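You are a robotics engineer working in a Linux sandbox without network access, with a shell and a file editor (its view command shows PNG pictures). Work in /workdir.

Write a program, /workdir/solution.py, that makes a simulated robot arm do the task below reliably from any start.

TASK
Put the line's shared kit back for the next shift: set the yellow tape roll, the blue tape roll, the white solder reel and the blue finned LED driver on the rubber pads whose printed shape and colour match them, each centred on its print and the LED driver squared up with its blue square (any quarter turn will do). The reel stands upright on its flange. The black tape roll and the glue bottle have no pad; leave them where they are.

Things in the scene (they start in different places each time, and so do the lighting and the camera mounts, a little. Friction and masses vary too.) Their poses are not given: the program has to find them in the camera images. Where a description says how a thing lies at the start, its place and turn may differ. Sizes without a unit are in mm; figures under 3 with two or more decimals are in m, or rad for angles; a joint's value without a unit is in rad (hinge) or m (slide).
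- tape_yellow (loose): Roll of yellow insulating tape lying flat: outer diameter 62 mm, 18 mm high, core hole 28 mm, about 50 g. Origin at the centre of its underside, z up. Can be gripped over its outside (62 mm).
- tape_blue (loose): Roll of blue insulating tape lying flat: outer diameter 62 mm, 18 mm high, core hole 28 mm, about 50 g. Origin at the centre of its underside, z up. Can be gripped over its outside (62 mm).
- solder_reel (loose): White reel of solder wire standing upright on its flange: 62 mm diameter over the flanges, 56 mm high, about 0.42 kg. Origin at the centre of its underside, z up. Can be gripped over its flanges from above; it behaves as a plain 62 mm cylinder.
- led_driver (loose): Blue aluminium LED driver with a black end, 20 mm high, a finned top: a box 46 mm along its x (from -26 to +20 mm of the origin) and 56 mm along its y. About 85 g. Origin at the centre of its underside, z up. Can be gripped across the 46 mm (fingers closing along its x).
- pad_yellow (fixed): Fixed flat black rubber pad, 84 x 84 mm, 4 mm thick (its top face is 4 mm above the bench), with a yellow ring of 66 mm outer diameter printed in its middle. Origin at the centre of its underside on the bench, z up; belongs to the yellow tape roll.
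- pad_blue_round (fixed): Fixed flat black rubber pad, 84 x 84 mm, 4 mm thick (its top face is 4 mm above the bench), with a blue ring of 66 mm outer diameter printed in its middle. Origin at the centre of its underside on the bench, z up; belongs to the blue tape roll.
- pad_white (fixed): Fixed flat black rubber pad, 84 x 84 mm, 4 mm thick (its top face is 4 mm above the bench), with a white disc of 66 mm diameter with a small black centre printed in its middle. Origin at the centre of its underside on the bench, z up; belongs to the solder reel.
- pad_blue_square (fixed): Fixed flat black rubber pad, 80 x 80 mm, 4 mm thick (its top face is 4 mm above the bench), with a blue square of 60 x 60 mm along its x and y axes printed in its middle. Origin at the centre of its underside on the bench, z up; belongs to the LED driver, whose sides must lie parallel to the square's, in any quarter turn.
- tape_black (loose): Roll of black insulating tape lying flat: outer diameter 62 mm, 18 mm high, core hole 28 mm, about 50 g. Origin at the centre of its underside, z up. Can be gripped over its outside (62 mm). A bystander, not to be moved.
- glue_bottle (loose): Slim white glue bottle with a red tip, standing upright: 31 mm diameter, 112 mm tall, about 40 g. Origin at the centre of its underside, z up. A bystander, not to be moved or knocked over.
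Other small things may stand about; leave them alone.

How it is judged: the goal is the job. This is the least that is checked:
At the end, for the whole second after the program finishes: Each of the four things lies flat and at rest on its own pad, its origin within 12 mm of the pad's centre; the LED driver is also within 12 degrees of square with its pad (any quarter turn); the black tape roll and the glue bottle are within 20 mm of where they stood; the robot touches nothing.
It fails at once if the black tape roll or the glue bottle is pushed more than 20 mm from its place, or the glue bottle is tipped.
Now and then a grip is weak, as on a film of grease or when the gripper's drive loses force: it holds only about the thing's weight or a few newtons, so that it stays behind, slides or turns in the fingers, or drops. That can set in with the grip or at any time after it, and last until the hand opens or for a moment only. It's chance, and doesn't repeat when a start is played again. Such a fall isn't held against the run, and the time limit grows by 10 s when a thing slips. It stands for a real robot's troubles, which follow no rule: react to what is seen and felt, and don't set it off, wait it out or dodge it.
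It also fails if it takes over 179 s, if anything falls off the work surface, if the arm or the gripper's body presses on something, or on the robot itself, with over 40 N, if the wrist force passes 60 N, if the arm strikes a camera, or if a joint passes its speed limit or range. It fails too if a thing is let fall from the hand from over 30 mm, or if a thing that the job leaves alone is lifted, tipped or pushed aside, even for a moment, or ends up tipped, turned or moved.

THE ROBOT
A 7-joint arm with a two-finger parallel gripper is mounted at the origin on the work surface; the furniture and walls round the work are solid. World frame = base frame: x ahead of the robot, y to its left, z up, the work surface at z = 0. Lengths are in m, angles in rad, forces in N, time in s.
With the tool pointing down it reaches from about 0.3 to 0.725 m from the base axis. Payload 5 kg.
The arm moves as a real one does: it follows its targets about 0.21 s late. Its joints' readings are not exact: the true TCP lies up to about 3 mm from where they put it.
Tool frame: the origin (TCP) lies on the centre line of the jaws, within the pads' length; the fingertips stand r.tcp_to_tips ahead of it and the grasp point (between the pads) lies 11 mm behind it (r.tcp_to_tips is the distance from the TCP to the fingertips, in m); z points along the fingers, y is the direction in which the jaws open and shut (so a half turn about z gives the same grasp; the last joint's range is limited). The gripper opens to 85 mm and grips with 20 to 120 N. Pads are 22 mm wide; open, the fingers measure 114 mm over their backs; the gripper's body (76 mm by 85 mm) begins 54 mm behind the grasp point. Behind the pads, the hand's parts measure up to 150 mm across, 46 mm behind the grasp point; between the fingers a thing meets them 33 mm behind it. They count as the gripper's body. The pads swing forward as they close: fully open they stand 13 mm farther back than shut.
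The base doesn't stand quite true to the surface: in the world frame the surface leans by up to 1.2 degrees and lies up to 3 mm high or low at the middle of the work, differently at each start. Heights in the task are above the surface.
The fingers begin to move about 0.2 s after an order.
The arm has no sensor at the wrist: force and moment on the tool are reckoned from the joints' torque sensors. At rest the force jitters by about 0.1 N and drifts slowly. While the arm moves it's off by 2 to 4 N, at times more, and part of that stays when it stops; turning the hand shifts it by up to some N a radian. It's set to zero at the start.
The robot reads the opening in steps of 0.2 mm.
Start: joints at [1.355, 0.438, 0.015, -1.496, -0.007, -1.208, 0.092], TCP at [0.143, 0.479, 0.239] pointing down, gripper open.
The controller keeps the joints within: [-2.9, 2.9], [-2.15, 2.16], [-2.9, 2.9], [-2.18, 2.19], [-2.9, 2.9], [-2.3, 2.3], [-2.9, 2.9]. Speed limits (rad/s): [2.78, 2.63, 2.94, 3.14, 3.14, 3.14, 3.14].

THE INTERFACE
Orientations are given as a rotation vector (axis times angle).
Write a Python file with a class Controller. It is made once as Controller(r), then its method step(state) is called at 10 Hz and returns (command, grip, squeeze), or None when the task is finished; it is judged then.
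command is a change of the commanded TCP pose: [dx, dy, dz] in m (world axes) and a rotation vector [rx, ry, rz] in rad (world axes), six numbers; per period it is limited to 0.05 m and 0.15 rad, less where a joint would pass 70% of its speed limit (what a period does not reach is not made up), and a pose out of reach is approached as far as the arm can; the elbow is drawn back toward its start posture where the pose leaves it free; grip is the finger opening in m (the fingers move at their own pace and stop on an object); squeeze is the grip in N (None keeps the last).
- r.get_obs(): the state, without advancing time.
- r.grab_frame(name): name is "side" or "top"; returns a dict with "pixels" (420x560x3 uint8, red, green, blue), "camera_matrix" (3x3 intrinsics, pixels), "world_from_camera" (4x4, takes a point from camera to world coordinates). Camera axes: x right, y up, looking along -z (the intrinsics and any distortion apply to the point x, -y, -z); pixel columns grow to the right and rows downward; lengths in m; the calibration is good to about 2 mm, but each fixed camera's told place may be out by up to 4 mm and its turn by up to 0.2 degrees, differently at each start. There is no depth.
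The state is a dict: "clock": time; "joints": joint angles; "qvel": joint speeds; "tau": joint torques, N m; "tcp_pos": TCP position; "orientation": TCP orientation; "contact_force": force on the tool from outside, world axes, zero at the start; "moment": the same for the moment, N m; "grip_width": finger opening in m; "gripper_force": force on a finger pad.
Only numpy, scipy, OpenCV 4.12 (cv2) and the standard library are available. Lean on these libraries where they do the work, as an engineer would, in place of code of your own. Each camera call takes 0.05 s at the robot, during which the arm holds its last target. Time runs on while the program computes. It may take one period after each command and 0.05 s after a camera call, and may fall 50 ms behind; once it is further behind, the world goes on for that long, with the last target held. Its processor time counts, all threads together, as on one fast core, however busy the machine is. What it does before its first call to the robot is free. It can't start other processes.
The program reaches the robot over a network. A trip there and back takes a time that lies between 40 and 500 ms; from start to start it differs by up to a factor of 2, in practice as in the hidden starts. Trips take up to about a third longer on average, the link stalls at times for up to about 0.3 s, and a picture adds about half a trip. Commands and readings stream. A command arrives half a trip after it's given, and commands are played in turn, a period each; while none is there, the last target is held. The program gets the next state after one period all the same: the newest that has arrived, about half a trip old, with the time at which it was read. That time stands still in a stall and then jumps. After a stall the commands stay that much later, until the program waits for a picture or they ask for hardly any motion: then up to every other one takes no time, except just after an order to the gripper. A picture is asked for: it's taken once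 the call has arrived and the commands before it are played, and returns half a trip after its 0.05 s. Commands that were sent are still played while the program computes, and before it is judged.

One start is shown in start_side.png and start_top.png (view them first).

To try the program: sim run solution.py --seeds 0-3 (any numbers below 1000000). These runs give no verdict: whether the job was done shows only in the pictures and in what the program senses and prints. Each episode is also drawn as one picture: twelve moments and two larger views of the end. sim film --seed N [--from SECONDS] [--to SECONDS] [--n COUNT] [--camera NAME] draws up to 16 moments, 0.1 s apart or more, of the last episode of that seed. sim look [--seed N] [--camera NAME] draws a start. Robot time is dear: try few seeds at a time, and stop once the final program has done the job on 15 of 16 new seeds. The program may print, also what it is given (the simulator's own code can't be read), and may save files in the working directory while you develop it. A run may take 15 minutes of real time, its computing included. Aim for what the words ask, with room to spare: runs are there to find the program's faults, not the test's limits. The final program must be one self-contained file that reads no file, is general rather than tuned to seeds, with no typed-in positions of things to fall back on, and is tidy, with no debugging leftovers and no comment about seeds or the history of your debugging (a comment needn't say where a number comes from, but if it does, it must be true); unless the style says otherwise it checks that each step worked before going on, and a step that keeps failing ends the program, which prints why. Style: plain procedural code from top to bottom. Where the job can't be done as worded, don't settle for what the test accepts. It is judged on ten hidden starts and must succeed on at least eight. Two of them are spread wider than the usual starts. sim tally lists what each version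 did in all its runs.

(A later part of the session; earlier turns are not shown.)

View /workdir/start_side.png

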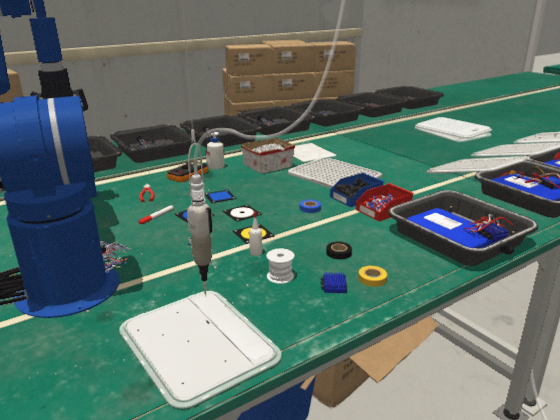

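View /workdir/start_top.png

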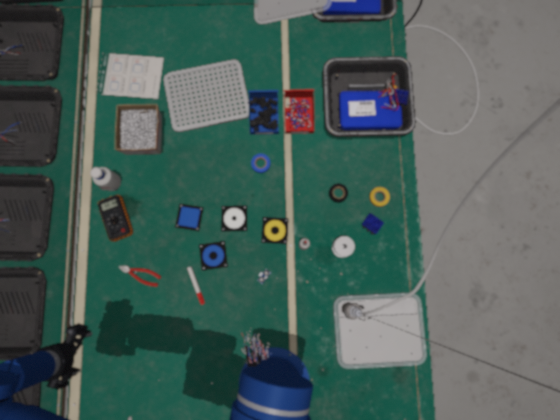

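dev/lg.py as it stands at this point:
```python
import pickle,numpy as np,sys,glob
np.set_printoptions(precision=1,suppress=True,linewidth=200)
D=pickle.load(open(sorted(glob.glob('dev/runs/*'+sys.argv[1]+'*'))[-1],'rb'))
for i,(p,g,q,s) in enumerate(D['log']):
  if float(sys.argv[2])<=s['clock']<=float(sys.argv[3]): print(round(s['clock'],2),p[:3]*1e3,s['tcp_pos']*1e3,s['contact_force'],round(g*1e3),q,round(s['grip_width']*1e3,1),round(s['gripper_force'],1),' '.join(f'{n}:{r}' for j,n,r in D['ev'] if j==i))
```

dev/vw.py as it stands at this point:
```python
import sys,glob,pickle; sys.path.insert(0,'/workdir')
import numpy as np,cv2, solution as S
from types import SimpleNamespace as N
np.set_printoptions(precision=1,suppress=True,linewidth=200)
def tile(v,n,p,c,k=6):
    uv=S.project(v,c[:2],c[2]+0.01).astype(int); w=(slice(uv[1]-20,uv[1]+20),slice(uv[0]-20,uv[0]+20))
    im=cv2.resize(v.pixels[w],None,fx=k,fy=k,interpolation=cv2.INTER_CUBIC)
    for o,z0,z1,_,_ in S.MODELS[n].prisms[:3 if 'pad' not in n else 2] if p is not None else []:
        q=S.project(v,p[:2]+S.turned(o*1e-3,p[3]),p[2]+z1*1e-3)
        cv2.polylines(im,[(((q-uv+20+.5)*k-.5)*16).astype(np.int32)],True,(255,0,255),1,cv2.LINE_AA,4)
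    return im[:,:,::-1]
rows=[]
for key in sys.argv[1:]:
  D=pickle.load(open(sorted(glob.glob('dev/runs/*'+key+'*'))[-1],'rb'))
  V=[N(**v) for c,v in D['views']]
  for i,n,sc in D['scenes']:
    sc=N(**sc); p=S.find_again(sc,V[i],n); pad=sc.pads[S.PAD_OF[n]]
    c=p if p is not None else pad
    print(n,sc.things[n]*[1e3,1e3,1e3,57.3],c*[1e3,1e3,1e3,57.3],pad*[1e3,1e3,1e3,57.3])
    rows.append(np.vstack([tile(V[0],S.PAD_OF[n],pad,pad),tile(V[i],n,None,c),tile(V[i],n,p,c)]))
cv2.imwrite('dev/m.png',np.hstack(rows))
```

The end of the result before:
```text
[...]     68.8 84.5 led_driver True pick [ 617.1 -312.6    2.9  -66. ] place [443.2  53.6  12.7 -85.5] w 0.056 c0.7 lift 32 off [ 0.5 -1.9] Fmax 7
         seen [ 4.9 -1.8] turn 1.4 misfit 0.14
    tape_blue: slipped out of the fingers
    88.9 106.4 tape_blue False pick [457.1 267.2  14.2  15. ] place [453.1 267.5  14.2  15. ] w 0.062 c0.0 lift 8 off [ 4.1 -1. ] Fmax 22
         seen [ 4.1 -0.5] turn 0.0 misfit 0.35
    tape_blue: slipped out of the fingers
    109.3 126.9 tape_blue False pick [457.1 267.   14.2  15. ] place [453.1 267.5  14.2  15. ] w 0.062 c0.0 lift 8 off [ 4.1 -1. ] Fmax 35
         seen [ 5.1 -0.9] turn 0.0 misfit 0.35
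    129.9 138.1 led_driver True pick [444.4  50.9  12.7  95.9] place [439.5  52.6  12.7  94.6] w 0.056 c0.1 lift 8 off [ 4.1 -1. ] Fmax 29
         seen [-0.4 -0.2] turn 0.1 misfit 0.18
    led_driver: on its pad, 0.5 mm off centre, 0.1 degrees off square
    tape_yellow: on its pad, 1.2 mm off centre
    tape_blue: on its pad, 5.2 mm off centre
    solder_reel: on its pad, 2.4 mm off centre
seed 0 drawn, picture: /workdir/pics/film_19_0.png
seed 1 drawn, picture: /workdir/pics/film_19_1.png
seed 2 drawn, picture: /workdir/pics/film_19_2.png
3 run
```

```bash
cd /workdir; python3 dev/lg.py 07913782 13 15.3; echo; python3 dev/lg.py 07913782 39.8 42.3; echo;  python3 dev/lg.py 07913782 113.3 117.5; echo; python3 dev/lg.py 03458772 92.5 96; python3 dev/vw.py 07913782 03458772; python3 -c "
import cv2,numpy as np
m=cv2.imread('dev/m.png'); h=m.shape[1]//2; cv2.imwrite('dev/m.png',np.vstack([m[:,:h],m[:,h:]]))"
```

View /workdir/dev/m.png

```text
13.03 [490.5  41.4   9.9] [489.2  41.5  23.9] [ 3.7 -3.2  0. ] 85 20 85.0 0.0 
13.14 [490.5  41.4   9.9] [489.9  41.6  22.2] [ 3.2 -3.3 -0.2] 85 20 85.0 0.0 follow:True settle:in
13.23 [490.5  41.4   9.9] [490.1  41.6  19.1] [ 2.9 -3.1 -0.3] 85 20 85.0 0.0 
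13.33 [490.5  41.4   9.9] [489.9  41.6  14.7] [ 0.5 -2.5 -0.1] 85 20 85.0 0.0 
13.43 [490.5  41.4   9.9] [489.4  41.6  11.4] [ 1.4 -1.6 -0.7] 85 20 85.0 0.0 
13.53 [490.5  41.4   9.9] [489.4  41.5  10.3] [ 1.6 -1.2 -0.3] 0 20 85.0 0.0 settle:True
13.63 [490.5  41.4   9.9] [489.6  41.5  10.3] [ 2.3 -2.7 -0.5] 0 20 85.0 0.0 
13.74 [490.5  41.4   9.9] [489.6  41.5  10.3] [ 2.7 -2.6 -0.5] 0 20 85.0 0.0 
13.83 [490.5  41.4   9.9] [489.8  41.6  10.5] [ 2.2 -2.7 -0.6] 0 20 85.0 0.0 
13.93 [490.5  41.4   9.9] [490.7  41.7  10.9] [ 1.5 -2.3 -0.3] 0 20 79.4 0.0 
14.04 [490.5  41.4   9.9] [490.9  41.8  10.8] [ 1.8 -1.4 -0. ] 0 20 64.7 0.0 
14.13 [490.5  41.4  13.2] [491.1  41.6  10.8] [-2.4 -0.7 21.4] 0 20 60.6 16.7 pick_up:True carry_and_set_down:in follow:in
14.24 [490.5  41.4  21.2] [491.3  41.6  10.9] [ 0.3 -1.6 11.7] 0 20 60.6 19.0 
14.33 [490.5  41.4  30.7] [491.   41.7  10.7] [ 1.9 -2.6 -0.3] 0 20 60.7 11.7 
14.43 [490.5  41.4  38.6] [490.8  41.8  10.5] [ 2.5 -3.1 -0.2] 0 20 61.2 2.6 
14.53 [490.5  41.4  41.9] [491.1  41.8  10.8] [ 3.  -2.9 -0.3] 0 20 61.2 2.0 
14.63 [490.5  41.4  41.9] [488.8  41.4  14.2] [ 2.9 -2.8 -2.3] 0 20 61.2 0.9 follow:True settle:in
14.73 [490.5  41.4  41.9] [489.3  41.4  23.3] [ 2.5 -2.6 -0.9] 0 20 59.7 0.0 
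14.83 [490.5  41.4  44.5] [491.4  41.7  33.8] [ 3.3 -3.5  0.1] 0 20 44.7 0.0 settle:False carry_and_set_down:False follow:in
14.93 [490.5  41.4  49.3] [492.5  41.9  40.4] [ 3.5 -1.9 -0.8] 0 20 28.9 0.0 
15.03 [490.5  41.4  51.9] [491.8  41.9  42.1] [ 2.6 -2.6 -0.4] 0 20 12.9 0.0 
15.13 [490.5  41.4  56.4] [490.6  41.8  42.2] [ 1.3 -2.9 -0.2] 0 20 0.2 0.0 follow:True travel:in follow:in
15.23 [490.5  41.4  68.4] [489.7  41.6  43.3] [ 3.1 -2.9 -0.4] 0 20 0.0 0.0 

39.86 [ 424.1 -157.4   38.8] [ 425.  -157.1   58.8] [ 2.5 -0.7  0.6] 85 20 85.0 0.0 
39.96 [ 424.1 -157.4   37.1] [ 425.1 -157.1   55.4] [ 2.9 -2.  -0.5] 85 20 85.0 0.0 
40.06 [ 424.1 -157.4   37.1] [ 424.6 -157.    50.1] [ 1.7 -3.3 -1.7] 85 20 85.0 0.0 follow:True settle:in
40.16 [ 424.1 -157.4   37.1] [ 424.  -156.9   44.6] [ 3.3 -1.9 -0.6] 85 20 85.0 0.0 
40.26 [ 424.1 -157.4   37.1] [ 423.7 -156.8   40.5] [ 3.4 -3.7 -0.2] 85 20 85.0 0.0 
40.36 [ 424.1 -157.4   37.1] [ 423.7 -156.9   38.4] [ 3.4 -1.9 -0.6] 0 20 85.0 0.0 settle:True
40.46 [ 424.1 -157.4   37.1] [ 424. -157.   38.] [ 2.5 -1.1  0.3] 0 20 85.0 0.0 
40.56 [ 424.1 -157.4   37.1] [ 424.2 -157.1   37.7] [ 2.8 -1.1  0.4] 0 20 85.0 0.0 
40.66 [ 424.1 -157.4   37.1] [ 424.1 -157.    37.5] [ 3.  -0.6  0.8] 0 20 85.0 0.0 
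40.76 [ 424.1 -157.4   37.1] [ 424.  -157.    37.2] [ 2.6 -0.7  0.4] 0 20 76.2 0.0 
40.86 [ 424.1 -157.4   37.1] [ 423.9 -157.    37. ] [ 2.1 -0.5  0.2] 0 20 62.2 0.0 
40.96 [ 424.1 -157.4   40.5] [ 423.9 -157.    37. ] [-3.4  4.9 29.5] 0 20 60.7 20.4 pick_up:True carry_and_set_down:in follow:in
41.06 [ 424.1 -157.4   48.4] [ 424.  -157.1   36.8] [ 1.2 -0.5 -0.5] 0 20 60.6 22.6 
41.16 [ 424.1 -157.4   57.9] [ 423.7 -157.    36.5] [ 3.8 -2.3  0.3] 0 20 60.7 18.0 
41.26 [ 424.1 -157.4   65.8] [ 423.5 -157.    36.4] [ 3.2 -0.9  0.2] 0 20 60.7 13.6 
41.36 [ 424.1 -157.4   69.1] [ 424.  -157.3   38.4] [ 4.5 -3.1 -3. ] 0 20 60.7 9.6 
41.46 [ 424.1 -157.4   69.1] [ 421.7 -156.5   45. ] [ 3.7 -3.5 -2.1] 0 20 60.7 9.9 follow:True settle:in
41.56 [ 424.1 -157.4   69.1] [ 421.3 -156.    54.2] [ 2.6 -1.  -0.9] 0 20 60.1 13.4 
41.66 [ 424.1 -157.4   71.7] [ 424.  -156.5   63. ] [ 2.6 -1.9 -1. ] 0 20 50.7 0.0 settle:False carry_and_set_down:False follow:in
41.76 [ 424.1 -157.4   76.5] [ 425.4 -156.9   67.7] [ 3.4 -2.6 -0.2] 0 20 35.1 0.0 
41.86 [ 424.1 -157.4   79.1] [ 424.6 -156.9   68.7] [ 3.5 -3.3 -0.9] 0 20 19.1 0.0 
41.96 [ 424.1 -157.4   83.3] [ 423.5 -156.8   69. ] [ 3.3 -2.9 -0.5] 0 20 3.0 0.0 follow:True travel:in follow:in
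42.06 [ 424.1 -157.4   94.2] [ 423.2 -156.9   71.3] [ 3.  -3.2 -2.6] 0 20 0.0 0.0 
42.16 [ 424.1 -157.4  109.1] [ 423.9 -157.1   75.3] [ 3.2 -2.4 -1.6] 0 20 0.0 0.0 
42.26 [ 424.1 -157.4  125.2] [ 424.2 -157.3   79.4] [ 2.5 -2.8 -1. ] 0 20 0.0 0.0 

113.3 [682.1 142.4  28.6] [680.5 147.1  38.7] [ 2.1 -3.9 -2. ] 85 20 85.0 0.0 
113.4 [682.1 142.4  28.6] [680.9 144.8  32.3] [ 3.  -2.6 -1.2] 85 20 85.0 0.0 
113.51 [682.1 142.4  28.6] [682.  143.4  30.8] [ 3.2 -2.7  1.1] 85 20 85.0 0.0 
113.6 [682.1 142.4  26.4] [682.5 142.8  30.5] [ 3.4 -2.1  0.6] 85 20 85.0 0.0 settle:True follow:in
113.7 [682.1 142.4  21.6] [682.6 142.2  30.2] [ 3.2 -1.9  0.3] 85 20 85.0 0.0 
113.8 [682.1 142.4  16.7] [682.6 141.5  30. ] [ 3.2 -2.2  0.1] 85 20 85.0 0.0 
113.9 [682.1 142.4  14.5] [683.  140.9  29.8] [ 4.5 -2.8  0.3] 85 20 85.0 0.0 
114.0 [682.1 142.4  14.5] [683.3 140.4  27.9] [ 2.7 -2.6 -0.9] 85 20 85.0 0.0 follow:True settle:in
114.1 [682.1 142.4  14.5] [683.  139.9  23.6] [ 2.9 -2.6  0.3] 85 20 85.0 0.0 
114.2 [682.1 142.4  14.5] [682.2 140.4  18.8] [ 3.8 -3.2 -0.1] 85 20 85.0 0.0 
114.3 [682.1 142.4  14.5] [681.7 141.8  15.7] [ 2.5 -2.   0.6] 0 20 85.0 0.0 settle:True
114.4 [682.1 142.4  14.5] [681.9 142.4  15. ] [ 3.2 -2.3 -0.3] 0 20 85.0 0.0 
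114.5 [682.1 142.4  14.5] [682.1 142.4  14.9] [ 2.7 -2.2 -0.3] 0 20 85.0 0.0 
114.6 [682.1 142.4  14.5] [682.1 142.4  14.7] [ 3.  -1.8 -0.3] 0 20 85.0 0.0 
114.7 [682.1 142.4  14.5] [682.  142.5  14.6] [ 3.4 -2.  -0.2] 0 20 76.2 0.0 
114.8 [682.1 142.4  14.5] [681.9 142.6  14.4] [ 2.4 -0.9  1.5] 0 20 62.2 1.1 
114.9 [682.1 142.4  16.6] [682.1 142.5  14.5] [-3.2 -2.1 17.6] 0 20 60.9 19.6 pick_up:True carry_and_set_down:in follow:in
115.0 [682.1 142.4  20.4] [682.1 142.5  14.5] [-6.2 -2.5 19.9] 0 20 60.9 19.7 
115.1 [682.1 142.4  22.5] [682.1 142.5  14.5] [-9.6 -2.6 22.2] 0 20 60.9 19.9 
115.2 [682.1 142.4  25.1] [682.2 142.5  14.5] [-9.2 -2.3 23. ] 0 20 60.9 19.9 follow:True settle:in settle:False carry_and_set_down:False follow:in
115.31 [682.1 142.4  29.9] [682.2 142.6  14.4] [-12.4  -4.   25.9] 0 20 60.9 20.2 
115.4 [682.1 142.4  32.5] [682.3 142.6  14.6] [ 1.3 -3.1  3.5] 0 20 60.7 20.7 
115.51 [682.1 142.4  32.5] [682.2 143.2  16. ] [ 3.6 -2.7 -0.9] 0 20 60.7 21.8 follow:True
115.6 [682.1 142.4  32.5] [680.9 143.   19.7] [ 3.8 -1.8 -2.4] 0 20 60.7 21.8 
115.71 [682.1 142.4  32.5] [681.1 142.8  26.1] [ 4.8 -4.4 -2.4] 0 20 60.7 21.8 
115.81 [682.1 142.4  32.5] [681.3 142.8  30.3] [ 1.9 -3.  -0.3] 0 20 60.7 21.8 
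115.9 [682.1 142.4  32.5] [681.2 142.8  31.6] [ 2.9 -2.2 -1.2] 0 20 60.7 21.8 
116.0 [682.1 142.4  32.5] [680.9 142.5  31.7] [ 2.9 -2.2 -1.6] 0 20 60.7 21.8 
116.11 [682.1 142.4  32.5] [681.2 142.6  32. ] [ 3.5 -3.1 -1.9] 0 20 60.7 21.8 
116.16 [682.1 142.4  32.5] [681.6 142.6  32.2] [ 3.6 -3.1 -1.4] 0 20 60.7 21.8 
116.16 [682.1 142.4  32.5] [681.6 142.6  32.2] [ 3.6 -3.1 -1.4] 0 20 60.7 21.8 
116.4 [682.1 142.4  32.5] [681.9 142.7  32.4] [ 3.  -3.5 -1.3] 0 20 60.7 21.8 
116.5 [682.1 142.4  32.5] [681.9 142.7  32.4] [ 2.9 -3.6 -1.1] 0 20 60.7 21.8 
116.6 [682.1 142.4  32.5] [682.  142.7  32.4] [ 2.8 -3.2 -1.2] 0 20 60.7 21.8 
116.7 [682.1 142.4  32.5] [682.4 142.7  33.2] [ 2.1 -2.5 -1. ] 0 20 60.7 21.8 
116.76 [682.1 142.4  32.5] [682.5 142.7  33.5] [ 2.4 -2.2 -1.6] 0 20 60.7 21.8 
116.91 [682.1 142.4  32.5] [682.7 142.8  33.7] [ 2.7 -2.3 -1.1] 0 20 60.7 21.8 
117.0 [682.1 142.4  32.5] [682.7 142.8  33.6] [ 2.5 -2.2 -1.2] 0 20 60.7 21.8 
117.1 [682.1 142.4  32.5] [682.7 142.8  33.6] [ 2.6 -2.1 -1.1] 0 20 60.7 21.8 
117.2 [682.1 142.4  32.5] [682.8 142.8  33.6] [ 2.5 -2.3 -1.1] 0 20 60.7 21.8 
117.3 [682.1 142.4  32.5] [682.8 142.8  33.6] [ 2.7 -2.2 -1.3] 0 20 60.7 21.8 
117.4 [682.1 142.4  32.5] [682.9 142.8  33.6] [ 2.7 -2.5 -1.1] 0 20 60.7 21.8 
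117.5 [682.1 142.4  32.5] [682.9 142.8  33.6] [ 2.8 -2.9 -1.4] 0 20 60.7 21.8 

92.56 [457.1 267.2  28.3] [457.3 267.3  30.5] [-1.2 -0.6  0.1] 85 20 85.0 0.0 
92.66 [457.1 267.2  28.3] [457.6 268.   30.2] [ 0.1 -0.7  0.6] 85 20 85.0 0.0 
92.76 [457.1 267.2  28.3] [457.5 268.1  30. ] [-0.2 -0.6  0.6] 85 20 85.0 0.0 
92.86 [457.1 267.2  26.1] [457.5 268.1  29.9] [-0.3 -0.1  0.8] 85 20 85.0 0.0 settle:True follow:in
92.96 [457.1 267.2  21.2] [457.6 268.   29.8] [-0.4  0.  -0.1] 85 20 85.0 0.0 
93.06 [457.1 267.2  16.4] [457.4 267.8  29.3] [ 0.1  0.  -0.2] 85 20 85.0 0.0 
93.16 [457.1 267.2  14.2] [457.3 267.7  28.3] [-0.3 -0.7 -0.8] 85 20 85.0 0.0 
93.26 [457.1 267.2  14.2] [457.5 267.7  26.2] [-0.5 -2.2  0.5] 85 20 85.0 0.0 follow:True settle:in
93.36 [457.1 267.2  14.2] [457.4 267.7  22.4] [ 0.1 -1.6  0.2] 85 20 85.0 0.0 
93.46 [457.1 267.2  14.2] [456.9 267.4  18.2] [-1.6 -1.3 -0.1] 85 20 85.0 0.0 
93.56 [457.1 267.2  14.2] [456.6 267.2  15.4] [-2.4 -1.8 -1.3] 0 20 85.0 0.0 settle:True
93.66 [457.1 267.2  14.2] [456.8 267.3  14.7] [-1.5 -1.5 -0.5] 0 20 85.0 0.0 
93.76 [457.1 267.2  14.2] [457.1 267.4  14.7] [-1.7 -1.9 -0.7] 0 20 85.0 0.0 
93.86 [457.1 267.2  14.2] [457.1 267.5  14.7] [-1.7 -1.8 -0.3] 0 20 85.0 0.0 
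93.96 [457.1 267.2  14.2] [457.1 267.5  14.6] [-1.9 -2.  -0.6] 0 20 76.2 0.0 
94.06 [457.1 267.2  14.2] [457.1 267.5  14.6] [-1.8 -0.8 -0.2] 0 20 62.2 0.1 
94.16 [457.1 267.2  16.3] [457.2 267.5  14.7] [-7.1 -2.8 20.6] 0 20 61.0 18.1 pick_up:True carry_and_set_down:in follow:in
94.26 [457.1 267.2  20.1] [457.2 267.4  14.7] [-7.  -2.7 20.6] 0 20 61.0 18.2 
94.36 [457.1 267.2  22.2] [457.2 267.4  14.7] [-6.9 -2.7 20.7] 0 20 61.0 18.2 
94.46 [457.1 267.2  24.8] [457.2 267.4  14.7] [-6.9 -2.7 20.7] 0 20 61.0 18.2 follow:True settle:in settle:False carry_and_set_down:False follow:in
94.56 [457.1 267.2  29.6] [457.2 267.5  14.7] [-6.8 -2.7 20.7] 0 20 61.0 18.2 
94.66 [457.1 267.2  32.2] [457.4 267.6  15. ] [-0.8 -1.5 -1.3] 0 20 60.9 21.9 
94.76 [457.1 267.2  32.2] [456.4 266.7  16.7] [-1.6 -1.2 -0.6] 0 20 60.9 21.9 follow:True
94.86 [457.1 267.2  32.2] [455.7 266.2  21. ] [-0.7 -1.9  0.2] 0 20 60.9 21.9 
94.96 [457.1 267.2  32.2] [455.5 266.6  26.3] [-0.8 -0.9 -0.5] 0 20 60.9 21.9 
95.06 [457.1 267.2  32.2] [455.7 266.9  30.1] [-0.6 -0.  -1.1] 0 20 60.9 21.9 
95.16 [457.1 267.2  32.2] [455.9 267.   31.5] [-0.7 -0.7 -1.2] 0 20 60.9 21.9 
95.26 [457.1 267.2  32.2] [456.5 267.4  32. ] [-2.  -0.2 -1.4] 0 20 60.9 21.9 
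95.36 [457.1 267.2  32.2] [456.9 267.3  32.2] [-0.8 -0.4 -1. ] 0 20 60.9 21.9 
95.46 [457.1 267.2  32.2] [456.9 267.3  32.3] [-0.6 -0.1 -1.2] 0 20 60.9 21.9 
95.56 [457.1 267.2  32.2] [456.9 267.3  32.3] [-0.6 -0.3 -1.4] 0 20 60.9 21.9 
95.66 [457.1 267.2  32.2] [457.  267.3  32.3] [-0.7 -0.4 -1.4] 0 20 60.9 21.9 
95.76 [457.1 267.2  32.2] [457.  267.3  32.4] [-0.9 -0.5 -1.5] 0 20 60.9 21.9 
95.86 [457.1 267.2  32.2] [457.  267.3  32.3] [-0.9 -0.6 -1.4] 0 20 60.9 21.9 
95.96 [457.1 267.2  32.2] [457.3 266.9  32.4] [-0.5 -1.1 -0.9] 0 20 60.9 21.9 
tape_blue [490.5  41.4   2.4   0. ] [490.6  38.4   2.4   0. ] [451.  205.4   4.6   7.8]
tape_blue [451.  205.4   4.6   0. ] [452.6 203.3   8.6   0. ] [451.  205.4   4.6   7.8]
solder_reel [ 424.6 -159.4    0.1    0. ] [ 424.4 -158.2    0.1    0. ] [611.3 349.8   5.9  72.8]
solder_reel [611.3 349.8   5.9   0. ] [614.8 349.1   9.9   0. ] [611.3 349.8   5.9  72.8]
tape_yellow [679.2 139.9   3.    0. ] [684.1 139.7   7.    0. ] [679.2 139.9   3.   73.2]
led_driver [571.3 241.    4.7  78.7] [574.9 239.1   8.6  77.6] [571.3 241.    4.7  78.7]
tape_yellow [684.1 139.7   7.    0. ] [684.6 138.8   7.    0. ] [679.2 139.9   3.   73.2]
solder_reel [600.4 264.    3.4   0. ] [602.7 263.1   7.4   0. ] [600.4 264.    3.4  77.7]
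tape_yellow [594.8  35.   -0.9   0. ] [595.3  33.9   3.1   0. ] [594.8  35.   -0.9  75.8]
tape_blue [457.2 266.5   2.7   0. ] [461.2 266.3   6.7   0. ] [457.2 266.5   2.7  74.8]
led_driver [443.6  51.7  -1.3  94.6] [448.5  49.9   2.7  95.9] [443.6  51.7  -1.3   4.6]
tape_blue [461.2 266.3   6.7   0. ] [461.3 266.1   6.7   0. ] [457.2 266.5   2.7  74.8]
tape_blue [461.3 266.1   6.7   0. ] [462.3 265.6   6.7   0. ] [457.2 266.5   2.7  74.8]
led_driver [443.6  51.7  -1.3  94.6] [443.2  51.5   2.7  94.5] [443.6  51.7  -1.3   4.6]
```

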